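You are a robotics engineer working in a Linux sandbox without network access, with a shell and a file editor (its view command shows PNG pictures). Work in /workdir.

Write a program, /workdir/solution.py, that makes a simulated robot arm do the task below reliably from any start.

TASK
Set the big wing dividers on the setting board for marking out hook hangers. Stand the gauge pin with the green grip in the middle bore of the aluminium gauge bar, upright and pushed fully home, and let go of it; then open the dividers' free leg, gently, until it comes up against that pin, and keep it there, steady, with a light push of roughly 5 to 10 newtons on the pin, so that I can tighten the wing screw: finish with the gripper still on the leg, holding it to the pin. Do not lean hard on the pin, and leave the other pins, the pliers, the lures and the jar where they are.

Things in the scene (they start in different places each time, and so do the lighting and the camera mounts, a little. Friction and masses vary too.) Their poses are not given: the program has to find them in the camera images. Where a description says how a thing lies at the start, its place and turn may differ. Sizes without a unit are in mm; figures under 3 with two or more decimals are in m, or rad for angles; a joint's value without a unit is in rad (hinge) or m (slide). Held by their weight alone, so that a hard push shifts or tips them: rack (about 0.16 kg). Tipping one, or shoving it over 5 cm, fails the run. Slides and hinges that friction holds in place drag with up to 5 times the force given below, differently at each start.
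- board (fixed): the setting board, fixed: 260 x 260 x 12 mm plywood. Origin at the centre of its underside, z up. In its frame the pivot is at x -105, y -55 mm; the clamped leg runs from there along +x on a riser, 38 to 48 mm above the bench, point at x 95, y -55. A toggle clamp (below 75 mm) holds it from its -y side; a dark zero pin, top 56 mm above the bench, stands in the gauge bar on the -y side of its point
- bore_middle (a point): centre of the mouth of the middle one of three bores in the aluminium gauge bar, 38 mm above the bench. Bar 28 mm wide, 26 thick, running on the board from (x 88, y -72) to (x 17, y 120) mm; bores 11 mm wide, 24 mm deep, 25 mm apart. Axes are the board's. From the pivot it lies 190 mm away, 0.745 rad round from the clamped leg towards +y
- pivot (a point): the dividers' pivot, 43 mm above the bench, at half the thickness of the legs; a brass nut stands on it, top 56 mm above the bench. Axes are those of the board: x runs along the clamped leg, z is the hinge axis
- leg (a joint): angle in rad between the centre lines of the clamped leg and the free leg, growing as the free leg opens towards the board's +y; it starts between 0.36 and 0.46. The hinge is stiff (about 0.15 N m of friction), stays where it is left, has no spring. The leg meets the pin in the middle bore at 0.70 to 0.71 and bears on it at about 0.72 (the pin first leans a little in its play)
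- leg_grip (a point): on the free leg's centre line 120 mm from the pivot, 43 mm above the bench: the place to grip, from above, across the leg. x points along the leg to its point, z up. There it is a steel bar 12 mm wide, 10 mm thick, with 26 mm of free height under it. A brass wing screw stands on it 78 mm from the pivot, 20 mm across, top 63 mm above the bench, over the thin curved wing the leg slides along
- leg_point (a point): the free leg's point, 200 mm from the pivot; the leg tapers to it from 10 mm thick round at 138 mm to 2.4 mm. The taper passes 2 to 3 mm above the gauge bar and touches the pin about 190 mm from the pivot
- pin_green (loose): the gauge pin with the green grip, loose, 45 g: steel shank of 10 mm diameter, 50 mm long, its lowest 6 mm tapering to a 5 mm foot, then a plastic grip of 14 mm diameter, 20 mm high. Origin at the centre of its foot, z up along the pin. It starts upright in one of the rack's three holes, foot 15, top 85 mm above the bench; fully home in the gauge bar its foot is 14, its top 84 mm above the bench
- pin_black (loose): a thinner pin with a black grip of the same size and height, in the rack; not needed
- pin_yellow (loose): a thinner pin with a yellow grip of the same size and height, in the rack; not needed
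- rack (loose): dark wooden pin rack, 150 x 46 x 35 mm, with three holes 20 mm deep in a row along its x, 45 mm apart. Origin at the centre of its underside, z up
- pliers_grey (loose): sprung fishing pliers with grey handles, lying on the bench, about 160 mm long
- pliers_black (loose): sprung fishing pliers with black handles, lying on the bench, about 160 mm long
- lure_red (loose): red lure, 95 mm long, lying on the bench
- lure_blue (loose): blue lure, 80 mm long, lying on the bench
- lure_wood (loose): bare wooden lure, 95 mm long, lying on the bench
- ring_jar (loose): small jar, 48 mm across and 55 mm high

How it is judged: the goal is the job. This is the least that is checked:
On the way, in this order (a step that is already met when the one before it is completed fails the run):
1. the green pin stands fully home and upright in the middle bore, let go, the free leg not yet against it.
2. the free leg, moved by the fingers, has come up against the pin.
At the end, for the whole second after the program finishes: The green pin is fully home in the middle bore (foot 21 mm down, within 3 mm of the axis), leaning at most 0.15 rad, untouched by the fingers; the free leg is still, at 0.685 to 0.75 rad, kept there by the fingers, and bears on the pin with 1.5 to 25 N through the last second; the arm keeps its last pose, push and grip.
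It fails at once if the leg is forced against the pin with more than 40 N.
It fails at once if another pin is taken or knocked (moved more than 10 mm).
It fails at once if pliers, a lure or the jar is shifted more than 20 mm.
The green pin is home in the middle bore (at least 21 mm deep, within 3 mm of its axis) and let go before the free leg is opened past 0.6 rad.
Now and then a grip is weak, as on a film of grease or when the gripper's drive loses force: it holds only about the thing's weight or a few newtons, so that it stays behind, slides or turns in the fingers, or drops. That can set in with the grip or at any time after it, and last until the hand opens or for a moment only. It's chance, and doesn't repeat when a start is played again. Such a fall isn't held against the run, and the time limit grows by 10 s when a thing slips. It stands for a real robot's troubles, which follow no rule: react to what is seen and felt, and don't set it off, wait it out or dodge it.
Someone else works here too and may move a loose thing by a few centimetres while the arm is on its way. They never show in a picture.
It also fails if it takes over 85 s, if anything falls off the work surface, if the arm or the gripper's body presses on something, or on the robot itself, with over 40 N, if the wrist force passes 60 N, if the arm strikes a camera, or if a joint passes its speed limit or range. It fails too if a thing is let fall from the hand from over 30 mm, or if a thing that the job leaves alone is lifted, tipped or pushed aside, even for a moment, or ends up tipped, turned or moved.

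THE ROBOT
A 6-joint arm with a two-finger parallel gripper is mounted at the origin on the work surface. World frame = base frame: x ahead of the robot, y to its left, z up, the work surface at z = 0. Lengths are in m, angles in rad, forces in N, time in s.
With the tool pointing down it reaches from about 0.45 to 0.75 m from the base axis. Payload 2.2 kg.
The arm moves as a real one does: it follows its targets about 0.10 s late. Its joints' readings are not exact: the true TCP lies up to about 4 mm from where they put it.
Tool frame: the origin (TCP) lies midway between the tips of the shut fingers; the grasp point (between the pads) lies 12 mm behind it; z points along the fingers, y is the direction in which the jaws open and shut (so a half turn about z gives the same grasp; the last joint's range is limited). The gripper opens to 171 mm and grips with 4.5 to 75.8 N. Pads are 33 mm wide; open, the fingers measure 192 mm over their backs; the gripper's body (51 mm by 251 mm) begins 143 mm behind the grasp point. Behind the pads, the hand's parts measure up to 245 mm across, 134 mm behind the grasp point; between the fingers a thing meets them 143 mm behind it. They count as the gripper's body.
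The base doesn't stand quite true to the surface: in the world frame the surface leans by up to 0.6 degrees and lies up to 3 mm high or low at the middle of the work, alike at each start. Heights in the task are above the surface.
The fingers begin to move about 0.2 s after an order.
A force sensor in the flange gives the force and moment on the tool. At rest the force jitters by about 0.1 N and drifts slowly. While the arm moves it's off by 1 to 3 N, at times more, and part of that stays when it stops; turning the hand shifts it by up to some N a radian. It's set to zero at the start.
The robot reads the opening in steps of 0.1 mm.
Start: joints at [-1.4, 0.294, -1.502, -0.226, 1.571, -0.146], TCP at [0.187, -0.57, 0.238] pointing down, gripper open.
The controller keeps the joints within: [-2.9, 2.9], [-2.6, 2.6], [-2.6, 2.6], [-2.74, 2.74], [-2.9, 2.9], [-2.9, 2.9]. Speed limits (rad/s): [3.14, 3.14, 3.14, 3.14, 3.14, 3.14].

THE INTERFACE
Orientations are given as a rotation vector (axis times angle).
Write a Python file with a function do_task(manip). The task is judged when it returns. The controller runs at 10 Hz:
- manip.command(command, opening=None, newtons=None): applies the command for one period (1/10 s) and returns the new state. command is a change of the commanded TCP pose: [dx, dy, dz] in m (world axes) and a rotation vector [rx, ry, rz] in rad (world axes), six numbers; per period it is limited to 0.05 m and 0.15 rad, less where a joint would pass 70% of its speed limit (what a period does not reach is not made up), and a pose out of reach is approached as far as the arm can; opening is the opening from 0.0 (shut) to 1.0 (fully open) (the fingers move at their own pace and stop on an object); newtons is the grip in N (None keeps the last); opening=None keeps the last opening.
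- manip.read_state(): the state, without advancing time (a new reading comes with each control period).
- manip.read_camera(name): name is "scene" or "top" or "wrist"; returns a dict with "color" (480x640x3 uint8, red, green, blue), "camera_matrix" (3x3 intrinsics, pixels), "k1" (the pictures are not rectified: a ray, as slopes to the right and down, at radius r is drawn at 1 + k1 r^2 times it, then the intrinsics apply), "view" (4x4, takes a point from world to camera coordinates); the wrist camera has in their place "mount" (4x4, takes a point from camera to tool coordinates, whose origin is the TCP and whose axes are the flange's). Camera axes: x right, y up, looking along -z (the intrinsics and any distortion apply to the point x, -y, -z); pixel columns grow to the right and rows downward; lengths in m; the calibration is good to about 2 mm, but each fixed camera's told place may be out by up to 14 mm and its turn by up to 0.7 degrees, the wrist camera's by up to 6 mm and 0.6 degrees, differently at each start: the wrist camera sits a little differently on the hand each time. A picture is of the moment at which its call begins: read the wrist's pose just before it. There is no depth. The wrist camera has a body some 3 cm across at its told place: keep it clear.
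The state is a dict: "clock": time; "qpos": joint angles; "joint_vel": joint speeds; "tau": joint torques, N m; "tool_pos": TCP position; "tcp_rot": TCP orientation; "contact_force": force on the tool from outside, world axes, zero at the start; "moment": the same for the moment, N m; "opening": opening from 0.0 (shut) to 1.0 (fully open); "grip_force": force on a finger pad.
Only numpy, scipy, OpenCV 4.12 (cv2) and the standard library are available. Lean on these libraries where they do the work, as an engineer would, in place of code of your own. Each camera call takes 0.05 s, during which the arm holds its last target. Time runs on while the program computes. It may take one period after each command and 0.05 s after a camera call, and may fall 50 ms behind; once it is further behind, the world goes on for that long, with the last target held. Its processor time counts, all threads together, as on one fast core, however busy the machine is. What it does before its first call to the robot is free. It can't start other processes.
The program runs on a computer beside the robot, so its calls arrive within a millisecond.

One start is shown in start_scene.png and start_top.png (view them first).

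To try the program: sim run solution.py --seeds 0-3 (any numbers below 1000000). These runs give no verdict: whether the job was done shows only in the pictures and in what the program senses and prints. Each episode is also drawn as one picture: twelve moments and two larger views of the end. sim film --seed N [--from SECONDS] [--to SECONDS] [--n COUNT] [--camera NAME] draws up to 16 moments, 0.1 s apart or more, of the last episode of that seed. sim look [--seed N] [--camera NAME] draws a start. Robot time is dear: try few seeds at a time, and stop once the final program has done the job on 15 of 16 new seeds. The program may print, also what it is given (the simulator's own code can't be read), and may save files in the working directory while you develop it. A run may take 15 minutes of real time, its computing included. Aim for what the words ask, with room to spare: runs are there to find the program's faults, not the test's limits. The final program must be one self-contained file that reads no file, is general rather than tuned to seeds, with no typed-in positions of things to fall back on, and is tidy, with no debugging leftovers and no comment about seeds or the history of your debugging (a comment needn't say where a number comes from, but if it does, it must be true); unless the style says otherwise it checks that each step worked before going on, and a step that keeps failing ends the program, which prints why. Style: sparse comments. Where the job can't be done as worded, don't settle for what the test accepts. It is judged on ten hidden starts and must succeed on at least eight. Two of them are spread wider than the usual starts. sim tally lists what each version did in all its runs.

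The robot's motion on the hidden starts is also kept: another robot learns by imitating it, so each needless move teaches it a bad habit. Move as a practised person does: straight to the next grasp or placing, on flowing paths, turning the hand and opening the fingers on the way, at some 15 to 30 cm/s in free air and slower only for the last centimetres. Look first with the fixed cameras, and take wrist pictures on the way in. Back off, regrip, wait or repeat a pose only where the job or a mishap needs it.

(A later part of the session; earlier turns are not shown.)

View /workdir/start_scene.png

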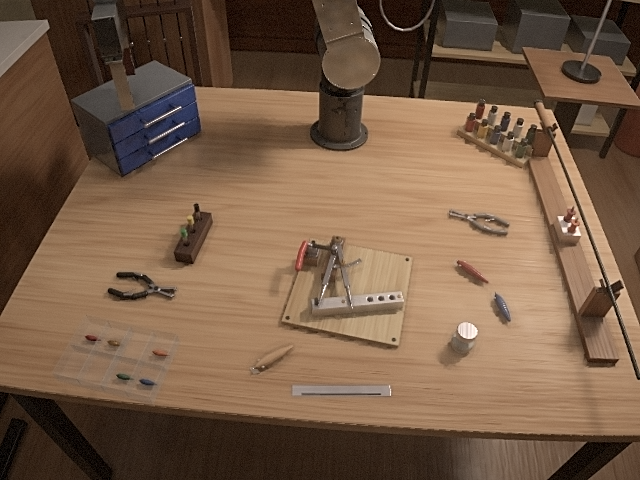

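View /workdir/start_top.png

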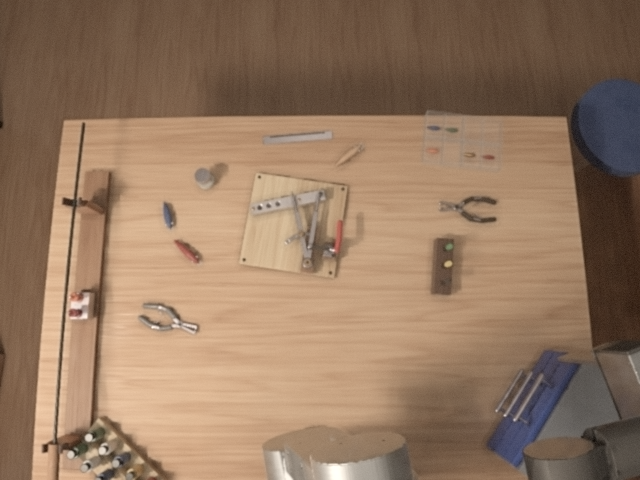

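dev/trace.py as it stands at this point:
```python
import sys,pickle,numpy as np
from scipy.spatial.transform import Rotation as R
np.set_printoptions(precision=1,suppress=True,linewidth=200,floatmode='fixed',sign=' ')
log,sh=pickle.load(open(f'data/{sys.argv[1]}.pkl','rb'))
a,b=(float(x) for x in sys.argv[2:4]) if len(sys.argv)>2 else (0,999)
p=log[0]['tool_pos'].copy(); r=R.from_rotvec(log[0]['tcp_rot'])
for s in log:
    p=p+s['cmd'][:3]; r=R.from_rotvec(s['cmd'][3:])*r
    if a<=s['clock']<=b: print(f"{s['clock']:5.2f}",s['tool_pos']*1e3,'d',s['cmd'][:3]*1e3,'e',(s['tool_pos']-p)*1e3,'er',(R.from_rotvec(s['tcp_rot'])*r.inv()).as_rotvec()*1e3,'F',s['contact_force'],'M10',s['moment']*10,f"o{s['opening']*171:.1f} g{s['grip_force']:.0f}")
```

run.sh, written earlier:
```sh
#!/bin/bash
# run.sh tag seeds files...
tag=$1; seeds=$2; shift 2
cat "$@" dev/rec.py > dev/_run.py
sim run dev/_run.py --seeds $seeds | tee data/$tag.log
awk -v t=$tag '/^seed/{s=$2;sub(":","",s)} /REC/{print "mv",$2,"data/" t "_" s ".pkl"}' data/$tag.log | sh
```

```bash
cd /workdir; cat > solution.py <<'E'
"""Stand the green gauge pin in the middle bore, then open the dividers against it."""
import cv2
import numpy as np
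from scipy.ndimage import gaussian_filter1d
from scipy.optimize import least_squares
from scipy.spatial.transform import Rotation as Rot

DT = 0.1
STROKE = 0.171
UP = np.array([0.0, 0.0, 1.0])
FLIP = np.diag([1.0, -1.0, -1.0, 1.0])
PAD_REAR, PAD_TIP = -0.0147, -0.004  # visible pad edges: tool x, tool z

# Board frame
PIVOT = np.array([-0.105, -0.055, 0.043])
PIN_RADIUS, GRIP_RADIUS = 0.19, 0.12
BORE = PIVOT + [PIN_RADIUS * np.cos(0.745), PIN_RADIUS * np.sin(0.745), -0.005]
BORES = BORE + np.outer([-0.025, 0, 0.025], [-0.347, 0.938, 0])
BORE_DEPTH = 0.024
SCREWS = np.array([(x, y, 0.013) for x in (-0.118, 0.118) for y in (-0.118, 0.118)])
BRASS = np.array([(0.020, 0.1125, 0.0385), (0.0645, -0.006, 0.0385)])

# The pin's "head" is the centre of its green grip.
HEAD_TO_FOOT = 0.060
HEAD_IN_RACK = 0.075
HEAD_DEPTH = 0.022  # behind the TCP when gripped
PUSH = 7.5


class Failure(Exception):
    pass


def norm(v):
    return np.linalg.norm(v, axis=-1)


def unit(v):
    return v / np.maximum(norm(v), 1e-9)[..., None]


def limited(v, size):
    return v * min(1.0, size / max(norm(v), 1e-9))


def pose(pos, rot):
    T = np.eye(4)
    T[:3, :3], T[:3, 3] = rot.as_matrix(), pos
    return T


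def apply(T, points):
    return np.asarray(points) @ T[:3, :3].T + T[:3, 3]


def yawed(angle):
    return Rot.from_rotvec(UP * angle)


def down(yaw):
    return yawed(yaw) * Rot.from_rotvec([np.pi, 0, 0])


def at(point, z):
    return np.array([point[0], point[1], z])


def flat(points):
    """The xy part as complex numbers."""
    return np.asarray(points) @ [1, 1j, 0]


def solid(xy, z):
    return np.stack([np.real(xy), np.imag(xy), np.full(np.shape(xy), z)], -1)


# ---------------------------------------------------------------- seeing

class View:
    """A picture and the pose of its camera (x right, y down, z ahead)."""

    def __init__(self, shot, T):
        K = np.asarray(shot["camera_matrix"])
        self.rgb, self.k1, self.focal, self.centre = shot["color"], shot["k1"], np.diag(K)[:2], K[:2, 2]
        self.axes, self.eye = T[:3, :3], T[:3, 3]
        self.clear = np.ones(self.rgb.shape[:2], np.uint8)

    def project(self, points):
        c = (points - self.eye) @ self.axes
        s = c[..., :2] / np.maximum(c[..., 2:], 1e-3)
        return s * (1 + self.k1 * np.minimum((s * s).sum(-1, keepdims=True), 2)) * self.focal + self.centre

    def ray(self, pixels):
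        s = drawn = (pixels - self.centre) / self.focal
        for _ in range(6):
            s = drawn / (1 + self.k1 * (s * s).sum(-1, keepdims=True))
        return unit(np.concatenate([s, np.ones_like(s[..., :1])], -1) @ self.axes.T)

    def at_height(self, pixels, z):
        ray = self.ray(pixels)
        return self.eye + ray * (z - self.eye[2]) / ray[..., 2:]

    def sample(self, grid):
        """Colours at a 2D grid of points, and which of them are in plain sight."""
        pixels = self.project(grid)
        return pick(self.rgb, pixels).astype(np.float32), pick(self.clear, pixels)


def pick(image, pixels):
    return cv2.remap(image, pixels.astype(np.float32), None, cv2.INTER_LINEAR)


def calibrate_wrist(shot, gap):
    """The wrist camera's true mount, from where it sees the edges of the open pads."""
    told = np.asarray(shot["mount"]) @ FLIP
    rgb = shot["color"].astype(np.float32)
    edges = []
    for y in (-gap / 2, gap / 2):
        edges += [((x, y, PAD_TIP), (1e-3, 0, 0)) for x in np.linspace(-0.013, 0.013, 20)]
        edges += [((PAD_REAR, y, PAD_TIP - z), (0, 0, 1e-3)) for z in np.linspace(0.002, 0.07, 30)]
    points, along = np.array(edges).swapaxes(0, 1)

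    def mount(q):
        return pose(told[:3, 3] + q[:3], Rot.from_matrix(told[:3, :3]) * Rot.from_rotvec(q[3:]))

    def misfit(q, found):
        across = ((View(shot, mount(q)).project(points) - found) * normal).sum(1)
        return np.r_[across, q[:3] / 0.008, q[3:] / 0.01]

    view = View(shot, told)
    normal = unit(view.project(points + along) - view.project(points))[:, ::-1] * [1, -1]
    shifts = np.mgrid[-9:10, -9:10, -6:7:3].reshape(3, -1).T * 1e-3
    pixels = view.project(points - shifts[:, None])
    soft = np.log(cv2.GaussianBlur(rgb, (0, 0), 1.0) + 30)
    contrast = norm(pick(soft, pixels + 2 * normal) - pick(soft, pixels - 2 * normal))
    q = np.r_[shifts[np.tanh(contrast / 0.4).sum(1).argmax()], 0, 0, 0]
    for reach in (4, 2):
        steps = np.arange(-reach, reach + 0.1, 0.25)[:, None]
        pixels = View(shot, mount(q)).project(points)
        slope = gaussian_filter1d(pick(rgb, pixels[:, None] + steps * normal[:, None]), 3, 1, 1, mode="nearest")
        found = pixels + steps[norm(slope).argmax(1)] * normal
        fit = least_squares(misfit, q, args=(found,), loss="cauchy", f_scale=0.5, x_scale=0.01)
        q = fit.x
    if np.mean(abs(fit.fun) < 0.7) < 0.7:
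        print("The pads' edges are unclear: using the wrist camera's told mount.")
        return told
    return mount(q)


def green_blobs(view):
    """Pixel coordinates of each green patch."""
    r, g, b = cv2.split(cv2.GaussianBlur(view.rgb, (0, 0), 0.8).astype(np.float32))
    mask = ((g > 0.95 * r + 4) & (g > 1.08 * b + 4)).astype(np.uint8)
    _, labels, stats, _ = cv2.connectedComponentsWithStats(mask)
    return [np.argwhere(labels[y:y + h, x:x + w] == i)[:, ::-1] + (x, y)
            for i, (x, y, w, h, area) in enumerate(stats) if i and area >= 6]


def heads(view, z, smallest=100e-6):
    """Places of the green patches that have the grip's size if they are at height z."""
    found = []
    for blob in green_blobs(view):
        point = view.at_height(blob.mean(0), z)
        area = len(blob) * ((point - view.eye) @ view.axes[:, 2] / view.focal[0]) ** 2
        if smallest < area < 600e-6:
            found.append(point)
    return found


def nearest(points, target, reach):
    return min((p for p in points if norm(p - target) < reach), key=lambda p: norm(p - target), default=None)


def fit_rack(view, head):
    """How well an evenly dark rack fits under this pin, and its yaw."""
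    t = np.linspace(-0.8, 0.8, 8)
    rim = np.array([0.075 * t + 0.023j, 0.075 * t - 0.023j, 0.075 + 0.023j * t, -0.075 + 0.023j * t])
    outward = np.array([[1j], [-1j], [1], [-1]])
    yaws = np.radians(np.arange(-90, 90, 3))
    play = (-0.005, 0, 0.005)
    shifts = np.array([[hole + x + 1j * y] for hole in (-0.045, 0, 0.045) for x in play for y in play])

    def brightness(margin):
        xy = flat(head) + np.exp(1j * yaws)[:, None, None] * ((rim + margin * outward).ravel() + shifts)
        return np.log(view.sample(solid(xy.reshape(-1, rim.size), 0.025))[0][..., 0] + 10)

    inside = brightness(-0.005)
    contrast = np.clip(brightness(0.006) - inside, -0.5, 0.5)
    score = contrast.mean(1) + contrast[:, :2 * len(t)].mean(1)
    best = score.argmax()
    return score[best] / (inside[best].std() + 0.05), yaws[best // len(shifts)]


def within_reach(point):
    return 0.3 < abs(flat(point)) < 0.82 and abs(np.angle(flat(point))) < 1.2


def find_racked_pin(top):
    found = [(*fit_rack(top, p), p) for p in heads(top, HEAD_IN_RACK, 30e-6) if within_reach(p)]
    if not found:
        raise Failure("the green pin is not to be seen")
    _, yaw, head = max(found, key=lambda f: f[0])
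    return head, yaw


def find_board(top):
    """Rough pose of the board, from the dark dots of its corner screws and bores."""
    grey = cv2.GaussianBlur(cv2.cvtColor(top.rgb, cv2.COLOR_RGB2GRAY), (0, 0), 0.7).astype(np.float32)
    around = cv2.erode(grey, cv2.circle(np.zeros((9, 9), np.uint8), (4, 4), 3, 1))
    dots = cv2.connectedComponentsWithStats(((around - grey) > 0.1 * (around + 10)).astype(np.uint8))[3][1:]
    screws, bores = flat(SCREWS), flat(BORES)
    low, high = flat(top.at_height(dots, SCREWS[0, 2])), flat(top.at_height(dots, BORE[2]))
    i, j = np.nonzero(abs(abs(low[:, None] - low) - abs(screws[1] - screws[0])) < 0.012)
    turns = (low[j] - low[i]) / (screws[[1, 3, 0, 2]] - screws)[:, None]
    origins, turns = (low[i] - turns * screws[:, None]).ravel(), turns.ravel()
    misses = np.hstack([abs((origins[:, None] + turns[:, None] * model)[..., None] - seen).min(2)
                        for model, seen in ((screws, low), (bores, high))])
    score = np.exp(-(misses / 0.008) ** 2).sum(1)
    if score.max(initial=0) < 4.5:
        raise Failure("the setting board is not to be seen")
    return solid(origins[score.argmax()], 0.0), np.angle(turns[score.argmax()])


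class Board:
    """The board's pose and the free leg's angle, refined with each wrist picture."""

    CELL = 0.0006
    ANGLES = np.arange(0.15, 0.9, 0.002)
    # Round marks: place, radius, weights of the log colours in which they look dark
    MARKS = ([(p, 0.0047, (1, 0, 0)) for p in SCREWS] + [(p, 0.0062, (0, 1, 0)) for p in BORES]
             + [(p, 0.0045, (-1, 0, 1)) for p in BRASS])

    def __init__(self, top):
        self.origin, self.yaw = find_board(top)
        self.sightings = []

    def world(self, points):
        return apply(pose(self.origin, yawed(self.yaw)), points)

    def on_leg(self, radius, angle, z):
        return self.world(solid(flat(PIVOT) + radius * np.exp(1j * angle), z))

    def match(self, view, point, radius, colour, cells):
        half = round((radius + 0.004) / self.CELL)
        y, x = np.mgrid[-cells - half:cells + half + 1, -cells - half:cells + half + 1] * self.CELL
        rgb, clear = view.sample(self.world(point + solid(x + 1j * y, 0.0)))
        disc = np.tanh((np.hypot(x, y)[cells:-cells, cells:-cells] - radius) / 0.001).astype(np.float32)
        score = cv2.matchTemplate(np.log(rgb + 20) @ np.float32(colour), disc, cv2.TM_CCOEFF_NORMED)
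        return np.maximum(score, 0) * cv2.erode(clear, np.ones(disc.shape))[half:-half, half:-half]

    def refine(self, view):
        cells = 12 if self.sightings else 60
        scores = [self.match(view, *mark, cells) for mark in self.MARKS]
        votes = cv2.GaussianBlur(sum(cv2.dilate(s, np.ones((7, 7))) ** 4 for s in scores), (0, 0), 2)
        agreed = cv2.circle(np.zeros(votes.shape, np.float32), cv2.minMaxLoc(votes)[3], 10, 1, -1)
        marks, pixels = [], []
        for (point, _, _), score in zip(self.MARKS, scores):
            score = score * agreed
            if score.max() > 0.7:
                peak = cv2.moments(np.maximum(score - 0.85 * score.max(), 0))
                shift = (np.array([peak["m10"], peak["m01"]]) / peak["m00"] - cells) * self.CELL
                marks.append(point)
                pixels.append(view.project(self.world(point + at(shift, 0))))
        if len(marks) < 4:
            return
        self.sightings.append((view, np.array(marks), np.array(pixels)))

        def misfit(q):
            T = pose(q[:3], yawed(q[3]))
            return np.concatenate([0.6 ** age * (v.project(apply(T, m)) - p).ravel()
                                   for age, (v, m, p) in enumerate(self.sightings[:-5:-1])])

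        q = least_squares(misfit, np.r_[self.origin, self.yaw], loss="soft_l1", f_scale=0.5, x_scale=0.01).x
        self.origin, self.yaw = q[:3], q[3]

    def leg_angle(self):
        """Where a grey bar of the leg's width crosses the yellow plywood."""
        grid = self.on_leg(np.linspace(0.1, 0.134, 18)[:, None], self.ANGLES, PIVOT[2])
        total, count = 0, 1e-3
        for view, _, _ in self.sightings[-4:]:
            rgb, clear = view.sample(grid)
            total = total + (np.log((rgb[..., 2] + 5) / (rgb[..., 0] + 5)) * clear).sum(0)
            count = count + clear.sum(0)
        slope = gaussian_filter1d(total / count, 4, order=1)
        half = round(0.0065 / GRIP_RADIUS / 0.002)
        rise, fall = slope[:-2 * half], -slope[2 * half:]
        best = (rise + fall).argmax()
        if min(rise[best], fall[best]) < 0.002:
            raise Failure("the free leg is not to be seen")
        return self.ANGLES[best + half]


# ---------------------------------------------------------------- moving

def plan(points, speed, end_speed, least_time):
    """One position per period along a polyline with rounded corners, and the way left from each."""
    accel = 0.7
    path = [points[0]]
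    t = np.linspace(0, 1, 40)[:, None]
    for before, corner, after in zip(points, points[1:], points[2:]):
        path.extend(corner + (1 - t) ** 2 * limited((before - corner) / 2, 0.07)
                    + t ** 2 * limited((after - corner) / 2, 0.07))
    path = np.array(path + [points[-1]])
    run = np.r_[0, np.cumsum(norm(np.diff(path, axis=0)) + 1e-9)]
    s, ds = np.linspace(0, run[-1], max(int(run[-1] / 0.003), 8), retstep=True)
    path = np.column_stack([np.interp(s, run, axis) for axis in path.T])
    bend = norm(np.gradient(np.gradient(path, ds, axis=0), ds, axis=0))
    cap = np.minimum(speed ** 2, accel / (bend + 1e-6))
    cap[0], cap[-1] = 0, end_speed ** 2
    v = np.sqrt((cap + 2 * accel * abs(s[:, None] - s)).min(1))
    clock = np.r_[0, np.cumsum(2 * ds / (v[1:] + v[:-1]))]
    ticks = np.linspace(0, clock[-1], int(max(clock[-1], least_time) / DT) + 2)[1:]
    return np.column_stack([np.interp(ticks, clock, axis) for axis in path.T]), s[-1] - np.interp(ticks, clock, s)


class Arm:
    def __init__(self, manip):
        self.manip = manip
        self.state = manip.read_state()
        self.mount = calibrate_wrist(manip.read_camera("wrist"), self.gap)
        self.pos = self.tool[:3, 3]
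        self.rot = down(np.angle(flat(self.tool[:3, 0])))
        self.stride = np.zeros(3)
        self.shift = np.zeros(3)
        self.opening = self.newtons = None

    @property
    def tool(self):
        return pose(self.state["tool_pos"], Rot.from_rotvec(self.state["tcp_rot"]))

    @property
    def gap(self):
        return self.state["opening"] * STROKE

    @property
    def wrench(self):
        return np.r_[self.state["contact_force"], self.state["moment"]]

    def fingers(self, gap, newtons=None):
        self.opening, self.newtons = gap / STROKE, newtons

    def step(self, pos, rot=None):
        rot = self.rot if rot is None else rot
        self.stride = pos - self.pos
        turn = (rot * self.rot.inv()).as_rotvec()
        self.state = self.manip.command(np.r_[self.stride, turn], opening=self.opening, newtons=self.newtons)
        self.pos, self.rot = pos, rot

    def travel(self, points, rot=None, speed=0.28, end_speed=0.0):
        """Flow through the points, yielding the way left. Setting self.shift moves the rest of the path."""
        start = self.rot
        turn = np.zeros(3) if rot is None else (rot * start.inv()).as_rotvec()
        path, left = plan([self.pos, *points], speed, end_speed, norm(turn) / 0.7)
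        self.shift, offset = np.zeros(3), np.zeros(3)
        for i, point in enumerate(path):
            u = min((i + 1) / (0.8 * len(path)), 1)
            offset += limited((0.5 if i < len(path) - 2 else 1) * (self.shift - offset), 0.01)
            self.step(point + offset, Rot.from_rotvec(u * u * (3 - 2 * u) * turn) * start)
            # The commanded pose is not reported: in free air it is the reading plus the lag.
            error = self.tool[:3, 3] + 0.88 * self.stride - self.pos
            if self.state["clock"] < 2.5:
                self.pos = self.pos + 0.2 * error
                offset += 0.2 * error
            yield left[i]

    def move(self, points, rot=None, speed=0.28):
        for _ in self.travel(points, rot, speed):
            pass

    def brake(self):
        while norm(self.stride) > 0.01:
            self.step(self.pos + self.stride - limited(self.stride, 0.01))

    def grip(self, newtons):
        self.fingers(0, newtons)
        for _ in range(15):
            before = self.gap
            self.step(self.pos)
            if self.gap < 0.002 or (before - self.gap < 0.001 and self.state["grip_force"] > 1):
                break

    def release(self, gap):
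        self.fingers(gap)
        for _ in range(10):
            self.step(self.pos)
            if self.gap > 0.018:
                break

    def fixed_view(self, name):
        shot = self.manip.read_camera(name)
        return View(shot, np.linalg.inv(shot["view"]) @ FLIP)

    def look(self):
        self.state = self.manip.read_state()
        view = View(self.manip.read_camera("wrist"), self.tool @ self.mount)
        parts = [[(x, side * (self.gap / 2 + y), z) for x in (-0.019, 0.019)
                  for y, z in ((-0.002, 0), (0.013, 0), (-0.002, -0.15), (0.02, -0.15))] for side in (-1, 1)]
        parts.append([(x, y, -0.14) for x in (-0.02, 0.024) for y in (-0.09, 0.025, 0.14)])
        for part in parts:
            outline = cv2.convexHull(view.project(apply(self.tool, part)).astype(np.int32))
            cv2.fillConvexPoly(view.clear, outline, 0)
        return view


def passed(marks, left):
    """True once for each of the distances in marks, as the way left falls below it."""
    due = [m for m in marks if left <= m]
    marks[:] = [m for m in marks if left > m]
    return bool(due)


# ---------------------------------------------------------------- the job
E
cat > dev/probe2.py <<'E'
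def do_task(manip):
    arm=Arm(manip); top=arm.fixed_view('top'); board=Board(top); head,yaw=find_racked_pin(top)
    arm.fingers(.04,20); marks=[.25,.13,.065,0]; aim=head
    for left in arm.travel([at(head,.17),head-HEAD_DEPTH*UP],down(yaw)):
        if passed(marks,left):
            head=nearest(heads(arm.look(),HEAD_IN_RACK),head,.08); arm.shift=head-aim; print('head',head)
    arm.grip(20)
    inhand=apply(np.linalg.inv(arm.tool),head); print('inhand',inhand); inhand[1]=0
    rot=down(board.yaw+.41); foot=rot.apply(inhand+HEAD_TO_FOOT*UP)
    aim=board.world(BORE); marks=[.3,.2,.13,.07]
    for left in arm.travel([at(arm.pos,.16),at(aim-foot,.16),aim-foot+.008*UP],rot,end_speed=.03):
        if passed(marks,left):
            board.refine(arm.look()); arm.shift=board.world(BORE)-aim; print('bore',board.world(BORE),board.yaw,[len(s[1]) for s in board.sightings])
    W=[]
    for i in range(3): arm.step(arm.pos-.002*UP); W.append(arm.wrench)
    zero=np.mean(W,0)
    for i in range(40):
        depth=board.world(BORE)[2]-(arm.pos+foot)[2]
        arm.step(arm.pos-(.0025 if depth<.019 else .001)*UP)
        if norm((arm.wrench-zero)[:3])>7: break
    print('depth',depth,arm.state['clock'])
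    arm.release(.03)
    a=board.leg_angle(); print('leg',a)
    g=board.on_leg(.12,a,.03); marks=[.15,.1,.05]
    for left in arm.travel([at(arm.pos,.11),at(g,.11),g],down(board.yaw+a)):
        if passed(marks,left): arm.look()
    arm.grip(35); print('gripped',arm.state['clock'])
    def turn(a): arm.step(board.on_leg(.12,a,.03),down(board.yaw+a))
    zero=arm.wrench
    while a<.55: a+=.02; turn(a)
    for i in range(20): turn(a)
    while a<.66: a+=.02; turn(a)
    while a<.76 and norm((arm.wrench-zero)[:3])<18: a+=.004; turn(a)
    print('end',a,arm.state['clock'])
    for i in range(15): turn(a)
    arm.look()
E
dev/run.sh p2 2-3 solution.py dev/probe2.py; python3 dev/trace.py p2_2 2.5 99 | cut -c1-175
```

```text
seed 2: ran (16.2 s)
  peaks (forces smoothed over 0.04 s; joint_speed as a share of its limit): {'wrist_N': 23.27, 'joint_speed': 0.24}
  printed:
    head [ 0.5102 -0.3017  0.075 ]
    head [ 0.5101 -0.3015  0.075 ]
    head [ 0.5094 -0.3022  0.075 ]
    head [ 0.5096 -0.3027  0.075 ]
    inhand [ 0.      0.0007 -0.0228]
    bore [0.5701 0.2013 0.0399] -0.20870570199157504 [7]
    bore [0.5698 0.2014 0.0393] -0.20847237538892796 [7, 8]
    bore [0.5698 0.2013 0.0389] -0.20879420371515114 [7, 8, 8]
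    bore [0.5697 0.2012 0.0381] -0.20921155002294267 [7, 8, 8, 7]
    depth 0.020500000000000032 7.8
    leg 0.4340000000000003
    gripped 10.15
    end 0.6740000000000005 13.35
    REC data/r70712612.pkl
seed 3: ran (18.2 s)
  peaks (forces smoothed over 0.04 s; joint_speed as a share of its limit): {'wrist_N': 24.86, 'joint_speed': 0.26}
  printed:
    head [ 0.5319 -0.388   0.075 ]
    head [ 0.5319 -0.3879  0.075 ]
    head [ 0.5322 -0.3877  0.075 ]
    head [ 0.5326 -0.3879  0.075 ]
    inhand [-0.0002 -0.0004 -0.0219]
    bore [0.6024 0.0615 0.037 ] 0.034222643984235246 [6]
    bore [0.6019 0.0612 0.0373] 0.03448374723496858 [6, 8]
    bore [0.6016 0.0609 0.0374] 0.034934901981413004 [6, 8, 8]
    bore [0.6014 0.061  0.0364] 0.0349740472118593 [6, 8, 8, 7]
    depth 0.02050000000000001 7.6
    leg 0.3780000000000002
    gripped 9.95
    end 0.7540000000000006 15.35
    REC data/r70678660.pkl
seed 2 drawn, picture: /workdir/pics/film_6_2.png
seed 3 drawn, picture: /workdir/pics/film_6_3.png
2 run
 2.55 [ 509.2 -300.9   65.3] d [ -0.7   0.2 -11.0] e [ 0.6 -4.7 16.4] er [ -5.4 -10.0   0.4] F [-1.1  2.1 -1.3] M10 [ 0.6  0.3 -0.2] o40.0 g0
 2.65 [ 508.5 -300.8   54.4] d [ 0.0  0.0 -3.5] e [-0.1 -4.6  9.1] er [-5.0 -9.5  0.2] F [ 0.1  2.2 -1.7] M10 [ 0.0  0.2 -0.1] o40.0 g0
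 2.80 [ 509.9 -301.9   52.2] d [ 0.0  0.0  0.0] e [ 1.2 -5.7  6.9] er [ -8.4 -13.6   0.3] F [-0.1  2.1 -0.3] M10 [-0.0  0.1 -0.1] o40.0 g0
 2.90 [ 510.3 -302.2   52.6] d [ 0.0  0.0  0.0] e [ 1.6 -6.0  7.3] er [ -9.3 -14.9   0.3] F [-0.4  2.4 -0.4] M10 [ 0.1  0.1 -0.1] o40.0 g0
 3.00 [ 510.1 -302.2   52.5] d [ 0.0  0.0  0.0] e [ 1.5 -6.0  7.2] er [ -9.0 -14.8   0.2] F [ 0.2  1.9  0.0] M10 [ 0.1  0.1 -0.1] o32.1 g0
 3.10 [ 510.0 -302.1   52.3] d [ 0.0  0.0  0.0] e [ 1.3 -5.9  7.0] er [ -8.6 -14.5   0.1] F [ 0.0  2.0 -0.5] M10 [ 0.2  0.1 -0.1] o20.1 g0
 3.20 [ 509.9 -302.0   52.3] d [ 0.0  0.0  0.0] e [ 1.2 -5.8  6.9] er [ -8.5 -14.5   0.1] F [ 0.2  1.9  0.1] M10 [ 0.0  0.1 -0.2] o13.3 g20
 3.30 [ 509.9 -302.0   52.2] d [ 0.0  0.0  0.0] e [ 1.2 -5.8  6.9] er [ -8.5 -14.5   0.1] F [ 0.4  1.9  0.1] M10 [ 0.2  0.1 -0.1] o13.3 g20
 3.40 [ 509.7 -301.9   52.3] d [ 0.0  0.0  3.4] e [ 1.1 -5.7  3.5] er [ -8.1 -14.1  -2.1] F [ 0.8  1.5  0.0] M10 [-0.7 -0.7 -0.1] o13.3 g20
 3.50 [ 507.7 -300.3   53.8] d [  0.0   0.0  10.1] e [-0.9 -4.2 -5.0] er [-3.6 -9.0 -6.7] F [ 0.3  1.5 -2.2] M10 [-0.6 -1.3 -0.0] o13.3 g20
 3.60 [ 507.8 -300.4   64.4] d [  0.0   0.0  16.8] e [ -0.9  -4.2 -11.3] er [ -3.4  -8.9 -11.4] F [-0.1  1.8 -1.3] M10 [-0.0 -0.1 -0.1] o13.3 g20
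 3.70 [ 508.3 -300.8   82.1] d [  0.0   0.0  23.1] e [ -0.3  -4.6 -16.7] er [ -4.2 -10.2 -15.7] F [ 0.3  1.1 -1.2] M10 [ 0.1 -0.1 -0.1] o13.3 g20
 3.80 [ 509.1 -301.3  105.0] d [  0.5   3.0  20.0] e [ -0.1  -8.1 -13.8] er [ -6.3 -13.1 -20.6] F [ 0.2  2.7  1.4] M10 [-0.6  0.1 -0.1] o13.3 g20
 3.90 [ 510.6 -299.2  126.5] d [  1.3   8.4  14.7] e [  0.2 -14.4  -6.9] er [ -9.5 -17.3 -25.3] F [-0.5  1.6  1.7] M10 [-1.2  0.2 -0.1] o13.3 g20
 4.00 [ 511.7 -290.5  141.3] d [  2.1  14.1  10.6] e [ -0.8 -19.7  -2.8] er [ -9.0 -17.5 -28.8] F [ 0.7  2.2  0.1] M10 [-1.1  0.4 -0.2] o13.3 g20
 4.10 [ 514.0 -276.1  151.8] d [  3.2  21.1   6.5] e [ -1.7 -26.5   1.2] er [ -8.6 -17.7 -31.8] F [ 0.1 -0.1 -0.2] M10 [-1.4  0.3 -0.1] o13.3 g20
 4.20 [ 517.9 -255.2  158.8] d [  4.0  26.8   1.8] e [ -1.8 -32.4   6.5] er [ -9.1 -19.7 -32.8] F [-0.9  1.6  1.2] M10 [-1.3  0.2 -0.2] o13.3 g20
 4.30 [ 521.5 -228.4  160.5] d [  4.1  27.2   0.0] e [ -2.3 -32.7   8.2] er [ -7.0 -18.5 -33.3] F [ 1.1  2.7 -0.2] M10 [ 0.1  0.0 -0.1] o13.3 g20
 4.40 [ 524.8 -200.6  159.8] d [  4.1  27.2   0.0] e [ -3.1 -32.2   7.5] er [ -4.9 -16.1 -33.8] F [-1.5  2.3 -1.1] M10 [ 0.1  0.3 -0.1] o13.3 g20
 4.50 [ 528.9 -173.4  159.8] d [  4.1  27.2   0.0] e [ -3.0 -32.1   7.5] er [ -4.3 -16.3 -34.2] F [-2.5  4.2  1.7] M10 [-0.0  0.0 -0.2] o13.3 g20
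 4.60 [ 533.1 -146.3  159.9] d [  4.1  27.2   0.0] e [ -2.9 -32.1   7.6] er [ -3.8 -16.6 -34.2] F [ 0.2  2.2  0.2] M10 [ 0.1  0.1 -0.1] o13.3 g20
 4.70 [ 537.2 -119.1  159.9] d [  4.1  27.2   0.0] e [ -2.9 -32.2   7.6] er [ -3.2 -16.8 -33.9] F [-0.1  1.5  1.0] M10 [ 0.2  0.1 -0.0] o13.3 g20
 4.80 [541.3 -92.0 159.9] d [  4.1  27.2   0.0] e [ -2.9 -32.2   7.6] er [ -2.6 -17.0 -33.1] F [ 0.3  3.6 -1.2] M10 [ 0.0  0.1 -0.1] o13.3 g20
 4.90 [545.2 -64.8 159.9] d [  4.1  27.2   0.0] e [ -3.1 -32.2   7.6] er [ -2.0 -17.0 -31.8] F [-0.7  2.0 -0.7] M10 [-0.1  0.1 -0.1] o13.3 g20
 5.00 [549.4 -37.6 160.2] d [  4.1  27.2   0.0] e [ -3.0 -32.2   7.9] er [ -1.7 -18.2 -29.9] F [-1.7  2.1 -3.8] M10 [ 0.1  0.2 -0.2] o13.3 g20
 5.15 [552.6  -8.2 160.2] d [-3.7 25.3  1.0] e [  4.0 -28.0   6.9] er [ -1.8 -18.2 -24.4] F [-0.9 -2.3 -1.1] M10 [-4.5 -0.2 -0.3] o13.3 g20
 5.25 [ 550.6   15.2  160.7] d [  0.2  26.2   0.5] e [  1.8 -30.9   7.0] er [ -0.5 -17.7 -25.0] F [-0.1  4.0 -0.5] M10 [ 0.8  0.7 -0.0] o13.3 g20
 5.35 [ 550.2   40.9  161.5] d [  2.1  26.7   0.2] e [ -0.8 -31.8   7.5] er [ -0.1 -18.0 -22.3] F [-1.6  3.2 -1.6] M10 [-0.3  0.9 -0.2] o13.3 g20
 5.50 [ 552.7   70.1  162.1] d [ 2.9 27.0 -0.2] e [ -1.2 -29.6   8.3] er [ -0.7 -18.9 -16.4] F [-2.2 -1.4 -0.5] M10 [-4.5  0.0 -0.2] o13.3 g20
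 5.60 [ 555.2   94.7  161.8] d [ 3.5 27.1 -0.1] e [ -2.3 -32.1   8.0] er [  0.7 -18.1 -14.5] F [-1.4  5.2  0.3] M10 [ 0.9  0.4  0.0] o13.3 g20
 5.70 [ 558.9  121.3  161.6] d [ 3.8 27.1 -0.6] e [ -2.4 -32.6   8.4] er [  0.9 -18.2 -10.1] F [ 0.1  2.9 -0.2] M10 [-0.1  0.1 -0.1] o13.3 g20
 5.85 [ 563.1  151.0  159.9] d [ 3.6 24.6 -4.5] e [ -1.6 -27.5  11.3] er [  0.4 -18.2  -3.8] F [-1.2 -0.9  0.3] M10 [-3.2  0.0 -0.1] o13.3 g20
 5.95 [ 566.0  172.1  155.9] d [ 2.4 16.6 -8.2] e [ -1.2 -23.0  15.4] er [  1.7 -18.3  -0.5] F [-1.5  4.9 -0.5] M10 [ 2.4  0.4  0.0] o13.3 g20
 6.10 [ 567.5  189.9  144.3] d [  1.3   9.1 -11.5] e [ -1.0 -14.3  15.3] er [  0.5 -13.8   0.3] F [-1.7  2.8 -0.9] M10 [-0.6  0.7 -0.1] o13.3 g20
 6.20 [ 571.1  197.7  136.3] d [  0.4   3.0 -15.0] e [ 2.1 -9.5 22.3] er [  2.1 -20.9   0.1] F [ 0.2  5.1  0.7] M10 [ 1.7 -0.2  0.0] o13.3 g20
 6.30 [ 571.9  200.8  121.1] d [ -0.0  -0.0 -18.8] e [ 2.9 -6.4 25.9] er [  1.7 -20.8  -0.2] F [ 0.6  3.0  0.3] M10 [ 0.4 -0.0 -0.1] o13.3 g20
 6.40 [ 570.5  200.8  102.1] d [ -0.0  -0.0 -13.2] e [ 1.5 -6.5 20.1] er [  0.7 -15.9  -0.9] F [-1.6  2.5 -1.7] M10 [-0.2  0.2 -0.1] o13.3 g20
 6.50 [ 569.0  200.5   87.7] d [ 0.0  0.0 -6.3] e [ 0.0 -6.7 12.0] er [ -0.1 -11.6  -1.0] F [-1.1  2.4 -1.8] M10 [-0.0  0.3 -0.1] o13.3 g20
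 6.60 [ 569.5  200.5   81.6] d [ 0.0  0.0 -2.0] e [ 0.5 -6.7  7.9] er [  0.0 -12.9  -1.3] F [-1.4  2.3 -1.6] M10 [-0.3  0.1 -0.1] o13.3 g20
 6.70 [ 570.9  201.1   81.0] d [ 0.0  0.0 -2.0] e [ 2.0 -6.1  9.3] er [  1.0 -17.6  -0.8] F [-0.4  3.2 -0.6] M10 [ 0.0 -0.1 -0.1] o13.3 g20
 6.80 [ 571.3  201.5   79.7] d [ 0.0  0.0 -2.0] e [ 2.4 -5.7 10.0] er [  1.3 -19.3  -0.4] F [ 0.3  3.3 -0.3] M10 [-0.0  0.1  0.0] o13.3 g20
 6.90 [ 570.6  201.5   76.9] d [ 0.0  0.0 -2.5] e [ 1.7 -5.7  9.7] er [  1.0 -17.7  -0.2] F [-1.0  3.1 -0.0] M10 [-0.1  0.1 -0.1] o13.3 g20
 7.00 [ 570.4  201.2   74.0] d [ 0.0  0.0 -2.5] e [ 1.5 -6.0  9.3] er [  0.1 -17.1  -0.2] F [-0.4  2.1  0.5] M10 [-3.1  0.0 -0.1] o13.3 g20
 7.10 [ 570.5  200.9   71.4] d [ 0.0  0.0 -2.5] e [ 1.6 -6.3  9.2] er [ -0.6 -17.2  -0.3] F [-1.0  1.5  0.6] M10 [-5.2 -0.1 -0.1] o13.3 g20
 7.20 [ 570.2  200.8   68.4] d [ 0.0  0.0 -2.5] e [ 1.2 -6.4  8.7] er [ -0.8 -16.1  -0.3] F [-0.9  1.4  0.3] M10 [-5.2 -0.8 -0.2] o13.3 g20
 7.30 [ 570.2  200.9   65.9] d [ 0.0  0.0 -2.5] e [ 1.3 -6.4  8.8] er [ -0.9 -16.3  -0.3] F [-0.6  1.1  0.6] M10 [-6.1 -0.7 -0.2] o13.3 g20
 7.40 [ 570.2  200.9   63.4] d [ 0.0  0.0 -2.5] e [ 1.2 -6.3  8.7] er [ -0.8 -16.3  -0.3] F [-0.8  1.2  0.2] M10 [-7.3 -0.8 -0.1] o13.3 g20
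 7.50 [ 570.2  200.9   60.9] d [ 0.0  0.0 -2.5] e [ 1.2 -6.3  8.7] er [ -0.8 -16.2  -0.3] F [-0.6  0.6  0.2] M10 [-8.4 -0.9 -0.2] o13.3 g20
 7.60 [ 570.2  200.9   58.4] d [ 0.0  0.0 -2.5] e [ 1.2 -6.3  8.7] er [ -0.7 -16.2  -0.3] F [-0.4 -0.1  0.9] M10 [-9.5 -0.8 -0.2] o13.3 g20
 7.70 [ 570.2  200.9   55.9] d [ 0.0  0.0 -2.5] e [ 1.2 -6.3  8.7] er [ -0.7 -16.2  -0.3] F [-0.4 -0.2  0.0] M10 [-10.7  -0.9  -0.1] o13.3 g20
 7.80 [ 571.3  201.1   54.9] d [ 0.0  0.0 -1.0] e [ 2.4 -6.1  8.8] er [ -0.3 -19.4  -0.3] F [-3.5 -1.3  9.0] M10 [-13.9   6.4  -0.1] o13.3 g20
 7.90 [ 572.1  201.2   54.8] d [ 0.0  0.0  0.0] e [ 3.1 -6.0  8.6] er [ -0.1 -21.4  -0.2] F [-4.6 -2.0 10.9] M10 [-15.2   9.6  -0.1] o13.3 g20
 8.00 [ 572.2  201.2   54.8] d [ 0.0  0.0  0.0] e [ 3.2 -6.0  8.6] er [ -0.1 -21.6  -0.2] F [-4.2 -2.1 11.0] M10 [-15.5  10.1  -0.2] o13.3 g20
 8.10 [ 569.4  203.9   52.5] d [ 0.0  0.0  0.0] e [ 0.5 -3.3  6.3] er [  5.9 -15.0   1.2] F [-1.2  3.3  0.3] M10 [ 0.2  1.0 -0.1] o21.1 g0
 8.20 [ 569.3  203.0   52.4] d [ 0.0  0.0  3.3] e [ 0.3 -4.2  2.8] er [  3.9 -14.3   0.3] F [ 0.0  2.7  0.6] M10 [-0.4 -0.8 -0.1] o28.7 g0
 8.30 [ 566.7  202.4   53.7] d [ 0.0  0.0  9.9] e [-2.3 -4.8 -5.7] er [ 1.7 -7.4 -0.7] F [-1.5  3.8 -2.3] M10 [ 0.1  0.6 -0.1] o29.8 g0
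 8.40 [ 567.6  202.2   64.8] d [-0.0 -0.0 15.8] e [ -1.4  -5.0 -10.4] er [ 1.2 -9.5 -1.2] F [-0.1  3.2 -1.4] M10 [-0.1 -0.1 -0.1] o29.9 g0
 8.50 [ 569.3  202.3   81.7] d [-1.9 -2.9 12.8] e [ 2.2 -2.0 -6.3] er [  2.7 -15.6  -1.1] F [ 0.0  2.3  0.0] M10 [ 0.6 -0.5 -0.2] o29.9 g0
 8.65 [ 568.8  199.1   98.2] d [-5.1 -7.7  8.6] e [ 6.8  2.5  1.5] er [  3.9 -21.7  -0.3] F [ 0.8  4.3  1.0] M10 [ 1.6 -1.2  0.0] o30.1 g0
 8.75 [ 561.5  190.2  102.1] d [ -9.1 -13.8   4.9] e [ 8.7  7.5  0.6] er [  2.2 -14.6  -0.9] F [ 0.8  4.1 -1.9] M10 [ 1.0 -0.1 -0.0] o30.1 g0
 8.85 [ 553.2  176.5  107.7] d [-12.0 -18.2   0.2] e [ 12.4  12.0   5.9] er [  2.6 -16.6  -0.9] F [-1.0  4.0  1.6] M10 [ 0.7 -0.5 -0.0] o30.1 g0
 9.00 [ 540.7  157.5  108.5] d [ -9.0 -13.6  -4.9] e [  8.9   6.6  11.7] er [  2.0 -17.6  -1.6] F [-1.9  5.0  1.1] M10 [ 1.7  0.1  0.0] o30.1 g0
 9.10 [ 534.3  145.6  104.0] d [-5.7 -8.6 -9.5] e [  8.2   3.4  16.7] er [  1.6 -19.6  -2.5] F [-1.1  1.6  1.2] M10 [-1.5  0.3 -0.1] o30.1 g0
 9.20 [ 528.4  137.3   94.4] d [ -3.1  -4.6 -14.7] e [ 5.4 -0.3 21.9] er [  1.7 -19.7  -2.1] F [-0.8  2.9 -0.9] M10 [-1.1  0.8 -0.1] o30.1 g0
 9.30 [ 526.8  133.0   80.9] d [ -0.4  -0.7 -20.4] e [ 4.2 -4.0 28.7] er [  2.0 -23.1  -1.6] F [-0.5  2.1  1.6] M10 [-0.8  0.3 -0.2] o30.1 g0
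 9.45 [ 522.3  131.4   55.6] d [  0.0   0.0 -16.5] e [-0.3 -5.5 19.9] er [  1.3 -12.1  -0.4] F [-1.7  3.1 -0.6] M10 [-0.1  1.5 -0.1] o30.1 g0
 9.55 [ 525.3  131.3   44.6] d [ 0.0  0.0 -9.9] e [ 2.7 -5.6 18.9] er [  1.7 -19.6  -0.7] F [ 0.8  2.6 -0.4] M10 [-0.8 -0.7 -0.1] o30.1 g0
 9.65 [ 522.7  131.3   32.6] d [ 0.0  0.0 -3.3] e [ 0.1 -5.6 10.2] er [  1.4 -12.5  -0.3] F [-0.2  2.2 -1.1] M10 [-0.0  0.6 -0.0] o30.1 g0
 9.75 [ 523.2  131.5   29.3] d [ 0.0  0.0  0.0] e [ 0.6 -5.5  6.8] er [  1.6 -14.1  -0.1] F [-0.7  3.1 -0.5] M10 [ 0.1  0.1 -0.0] o30.1 g0
 9.85 [ 524.6  131.5   30.1] d [ 0.0  0.0  0.0] e [ 2.0 -5.5  7.7] er [  1.8 -18.1  -0.2] F [-0.8  3.1  0.4] M10 [-0.2 -0.2 -0.1] o30.1 g0
 9.95 [ 524.4  131.4   29.9] d [ 0.0  0.0  0.0] e [ 1.8 -5.5  7.5] er [  1.6 -17.7  -0.1] F [-1.1  3.0 -0.6] M10 [-0.1  0.0 -0.1] o22.2 g0
10.05 [ 524.7  129.9   30.0] d [ 0.0  0.0  0.0] e [ 2.1 -7.1  7.5] er [ -1.8 -18.4  -0.5] F [ 1.3  0.4 -1.3] M10 [-4.6 -5.9  0.8] o11.9 g35
10.15 [ 524.7  130.0   29.9] d [ 0.0  0.0  0.0] e [ 2.1 -7.0  7.5] er [ -1.9 -18.6   0.0] F [-0.1  0.4  1.0] M10 [-5.5 -1.4  1.2] o11.9 g35
10.25 [ 524.7  130.2   29.9] d [-0.6  2.3  0.0] e [ 2.6 -9.1  7.4] er [ -1.9 -18.7 -16.5] F [-1.5 -0.9  3.9] M10 [-6.3  2.6 -0.9] o11.9 g35
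10.35 [ 524.2  132.4   29.9] d [-0.6  2.3  0.0] e [ 2.7 -9.3  7.4] er [ -1.4 -18.7 -18.8] F [-2.7 -0.7  6.3] M10 [-8.8  5.8  0.1] o11.9 g35
10.45 [ 523.5  134.7   29.9] d [-0.7  2.3  0.0] e [ 2.8 -9.3  7.4] er [ -1.4 -18.7 -19.2] F [-3.4 -1.2  7.5] M10 [-9.9  7.7  0.3] o11.9 g35
10.55 [ 522.9  136.9   29.9] d [-0.7  2.3  0.0] e [ 2.8 -9.3  7.4] er [ -1.1 -18.7 -19.4] F [-4.1 -1.3  8.7] M10 [-10.6  10.0   0.1] o11.9 g35
10.65 [ 522.2  139.2   29.8] d [-0.7  2.3  0.0] e [ 2.9 -9.3  7.4] er [ -1.0 -18.7 -19.5] F [-4.8 -1.5 10.4] M10 [-11.5  13.7  -0.1] o11.9 g35
10.75 [ 521.5  141.5   29.8] d [-0.8  2.3  0.0] e [ 2.9 -9.3  7.4] er [ -0.8 -18.7 -19.7] F [-6.8 -2.1 13.0] M10 [-12.4  18.1  -0.4] o11.9 g35
10.85 [ 520.9  143.3   29.8] d [ 0.0  0.0  0.0] e [ 2.3 -7.5  7.4] er [ -1.0 -18.7  -4.2] F [-8.7 -3.3 15.3] M10 [-14.3  21.1  -0.1] o11.9 g35
10.95 [ 520.7  143.5   29.8] d [ 0.0  0.0  0.0] e [ 2.2 -7.2  7.4] er [ -1.0 -18.7  -1.2] F [-9.0 -3.3 15.9] M10 [-14.1  22.7  -0.5] o11.9 g35
11.05 [ 520.8  143.6   29.8] d [ 0.0  0.0  0.0] e [ 2.2 -7.2  7.4] er [ -0.9 -18.7  -0.8] F [-9.0 -3.2 15.9] M10 [-14.0  23.0  -0.9] o11.9 g35
11.15 [ 520.7  143.6   29.8] d [ 0.0  0.0  0.0] e [ 2.2 -7.2  7.4] er [ -0.9 -18.6  -0.7] F [-9.1 -3.3 15.7] M10 [-13.9  23.2  -0.8] o11.9 g35
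11.25 [ 520.7  143.6   29.8] d [ 0.0  0.0  0.0] e [ 2.2 -7.2  7.4] er [ -0.9 -18.7  -0.7] F [-9.2 -3.0 15.8] M10 [-13.9  23.2  -0.8] o11.9 g35
11.35 [ 520.7  143.6   29.8] d [ 0.0  0.0  0.0] e [ 2.2 -7.2  7.4] er [ -0.9 -18.6  -0.7] F [-9.0 -3.2 16.2] M10 [-13.9  23.2  -0.9] o11.9 g35
11.45 [ 520.7  143.6   29.8] d [ 0.0  0.0  0.0] e [ 2.2 -7.2  7.4] er [ -0.9 -18.6  -0.7] F [-9.2 -3.4 15.8] M10 [-13.9  23.1  -0.9] o11.9 g35
11.55 [ 520.7  143.6   29.8] d [ 0.0  0.0  0.0] e [ 2.2 -7.2  7.4] er [ -0.9 -18.7  -0.7] F [-9.1 -3.1 16.2] M10 [-13.9  23.2  -0.9] o11.9 g35
11.65 [ 520.7  143.6   29.8] d [ 0.0  0.0  0.0] e [ 2.2 -7.2  7.4] er [ -0.9 -18.6  -0.7] F [-9.3 -3.4 16.3] M10 [-13.9  23.2  -0.8] o11.9 g35
11.75 [ 520.7  143.6   29.8] d [ 0.0  0.0  0.0] e [ 2.2 -7.2  7.4] er [ -0.9 -18.7  -0.7] F [-9.1 -3.3 16.1] M10 [-13.9  23.1  -0.9] o11.9 g35
11.85 [ 520.7  143.6   29.8] d [ 0.0  0.0  0.0] e [ 2.2 -7.2  7.4] er [ -0.9 -18.7  -0.7] F [-9.1 -3.2 16.2] M10 [-13.9  23.2  -0.8] o11.9 g35
11.95 [ 520.7  143.6   29.8] d [ 0.0  0.0  0.0] e [ 2.2 -7.2  7.4] er [ -0.9 -18.6  -0.7] F [-9.1 -3.3 16.2] M10 [-14.0  23.1  -0.8] o11.9 g35
12.05 [ 520.7  143.6   29.8] d [ 0.0  0.0  0.0] e [ 2.2 -7.2  7.4] er [ -0.9 -18.6  -0.6] F [-9.0 -3.3 16.1] M10 [-13.9  23.2  -0.8] o11.9 g35
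12.15 [ 520.7  143.6   29.8] d [ 0.0  0.0  0.0] e [ 2.2 -7.2  7.4] er [ -0.8 -18.7  -0.7] F [-9.1 -3.1 16.3] M10 [-13.9  23.1  -0.9] o11.9 g35
12.25 [ 520.7  143.6   29.8] d [ 0.0  0.0  0.0] e [ 2.2 -7.2  7.4] er [ -0.9 -18.7  -0.7] F [-9.0 -3.2 16.1] M10 [-13.9  23.2  -0.8] o11.9 g35
12.35 [ 520.7  143.6   29.8] d [ 0.0  0.0  0.0] e [ 2.2 -7.2  7.4] er [ -0.9 -18.7  -0.7] F [-8.9 -3.4 16.0] M10 [-13.9  23.2  -0.9] o11.9 g35
12.45 [ 520.7  143.6   29.8] d [ 0.0  0.0  0.0] e [ 2.2 -7.2  7.4] er [ -0.9 -18.7  -0.7] F [-9.1 -3.3 15.9] M10 [-13.9  23.2  -0.8] o11.9 g35
12.55 [ 520.7  143.6   29.8] d [ 0.0  0.0  0.0] e [ 2.2 -7.2  7.4] er [ -0.9 -18.6  -0.7] F [-9.2 -3.4 16.0] M10 [-14.0  23.1  -0.9] o11.9 g35
12.65 [ 520.7  143.6   29.8] d [ 0.0  0.0  0.0] e [ 2.2 -7.2  7.4] er [ -0.9 -18.6  -0.7] F [-9.2 -3.3 16.0] M10 [-13.9  23.2  -0.8] o11.9 g35
12.75 [ 520.7  143.6   29.8] d [ 0.0  0.0  0.0] e [ 2.2 -7.2  7.4] er [ -0.9 -18.6  -0.7] F [-9.1 -3.2 16.0] M10 [-13.9  23.2  -0.8] o11.9 g35
12.85 [ 520.6  144.0   29.8] d [-0.8  2.3  0.0] e [ 2.9 -9.0  7.4] er [ -0.5 -18.6 -16.4] F [-10.0  -2.6  17.8] M10 [-13.4  25.4  -1.8] o11.9 g35
12.95 [ 519.9  145.9   29.8] d [-0.9  2.2  0.0] e [ 3.0 -9.4  7.3] er [ -0.4 -18.6 -19.6] F [-10.2  -3.6  18.4] M10 [-14.5  27.0  -1.5] o11.9 g35
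13.05 [ 519.0  148.1   29.8] d [-0.9  2.2  0.0] e [ 3.1 -9.4  7.4] er [ -0.2 -18.6 -20.2] F [-10.3  -2.6  18.4] M10 [-15.2  27.3  -1.6] o11.9 g35
13.15 [ 518.1  150.3   29.8] d [-1.0  2.2  0.0] e [ 3.2 -9.4  7.4] er [  0.1 -18.6 -20.4] F [-10.7  -3.6  19.1] M10 [-15.5  27.8  -1.9] o11.9 g35
13.25 [ 517.2  152.4   29.8] d [-1.0  2.2  0.0] e [ 3.2 -9.4  7.4] er [  0.3 -18.5 -20.6] F [-11.5  -2.6  19.6] M10 [-16.0  28.4  -2.1] o11.9 g35
13.35 [ 516.2  154.6   29.9] d [-1.1  2.2  0.0] e [ 3.3 -9.4  7.4] er [  0.5 -18.5 -20.8] F [-11.5  -3.7  18.4] M10 [-16.2  29.1  -2.3] o11.9 g35
13.45 [ 515.3  156.3   29.9] d [ 0.0  0.0  0.0] e [ 2.5 -7.7  7.5] er [  0.3 -18.6  -5.3] F [-12.1  -4.0  19.0] M10 [-16.9  27.9  -1.8] o11.9 g35
13.55 [ 515.2  156.6   29.9] d [ 0.0  0.0  0.0] e [ 2.3 -7.4  7.4] er [  0.4 -18.5  -2.3] F [-12.1  -3.9  19.2] M10 [-16.6  28.8  -2.4] o11.9 g35
13.65 [ 515.2  156.6   29.9] d [ 0.0  0.0  0.0] e [ 2.3 -7.4  7.4] er [  0.4 -18.5  -1.9] F [-12.1  -3.7  19.6] M10 [-16.4  29.2  -2.6] o11.9 g35
13.75 [ 515.2  156.6   29.9] d [ 0.0  0.0  0.0] e [ 2.3 -7.4  7.4] er [  0.5 -18.5  -1.8] F [-12.2  -3.6  19.7] M10 [-16.3  29.3  -2.5] o11.9 g35
13.85 [ 515.2  156.6   29.9] d [ 0.0  0.0  0.0] e [ 2.3 -7.4  7.4] er [  0.5 -18.5  -1.7] F [-12.3  -3.9  19.6] M10 [-16.4  29.3  -2.5] o11.9 g35
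13.95 [ 515.2  156.6   29.9] d [ 0.0  0.0  0.0] e [ 2.3 -7.4  7.5] er [  0.5 -18.5  -1.7] F [-12.2  -3.7  19.4] M10 [-16.4  29.3  -2.6] o11.9 g35
14.05 [ 515.2  156.6   29.9] d [ 0.0  0.0  0.0] e [ 2.3 -7.4  7.4] er [  0.5 -18.5  -1.7] F [-11.9  -3.7  19.7] M10 [-16.5  29.3  -2.6] o11.9 g35
14.15 [ 515.2  156.6   29.9] d [ 0.0  0.0  0.0] e [ 2.3 -7.4  7.5] er [  0.5 -18.5  -1.7] F [-12.1  -3.7  19.4] M10 [-16.4  29.3  -2.6] o11.9 g35
14.25 [ 515.2  156.6   29.9] d [ 0.0  0.0  0.0] e [ 2.3 -7.4  7.4] er [  0.5 -18.5  -1.7] F [-12.0  -3.7  19.5] M10 [-16.4  29.3  -2.6] o11.9 g35
14.35 [ 515.2  156.6   29.9] d [ 0.0  0.0  0.0] e [ 2.3 -7.4  7.4] er [  0.5 -18.5  -1.7] F [-12.2  -3.7  19.6] M10 [-16.4  29.4  -2.6] o11.9 g35
14.45 [ 515.2  156.6   29.9] d [ 0.0  0.0  0.0] e [ 2.3 -7.4  7.4] er [  0.5 -18.5  -1.7] F [-12.0  -3.7  19.4] M10 [-16.4  29.4  -2.5] o11.9 g35
14.55 [ 515.2  156.6   29.9] d [ 0.0  0.0  0.0] e [ 2.3 -7.4  7.4] er [  0.5 -18.5  -1.7] F [-12.2  -3.7  19.4] M10 [-16.4  29.3  -2.6] o11.9 g35
14.65 [ 515.2  156.6   29.9] d [ 0.0  0.0  0.0] e [ 2.3 -7.4  7.4] er [  0.5 -18.5  -1.7] F [-12.0  -3.9  19.5] M10 [-16.4  29.4  -2.5] o11.9 g35
14.75 [ 515.2  156.6   29.9] d [ 0.0  0.0  0.0] e [ 2.3 -7.4  7.4] er [  0.5 -18.5  -1.7] F [-11.9  -3.9  19.5] M10 [-16.5  29.3  -2.6] o11.9 g35
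14.85 [ 515.2  156.6   29.9] d [ 0.0  0.0  0.0] e [ 2.3 -7.4  7.4] er [  0.5 -18.5  -1.7] F [-12.2  -3.7  19.5] M10 [-16.4  29.3  -2.5] o11.9 g35
```

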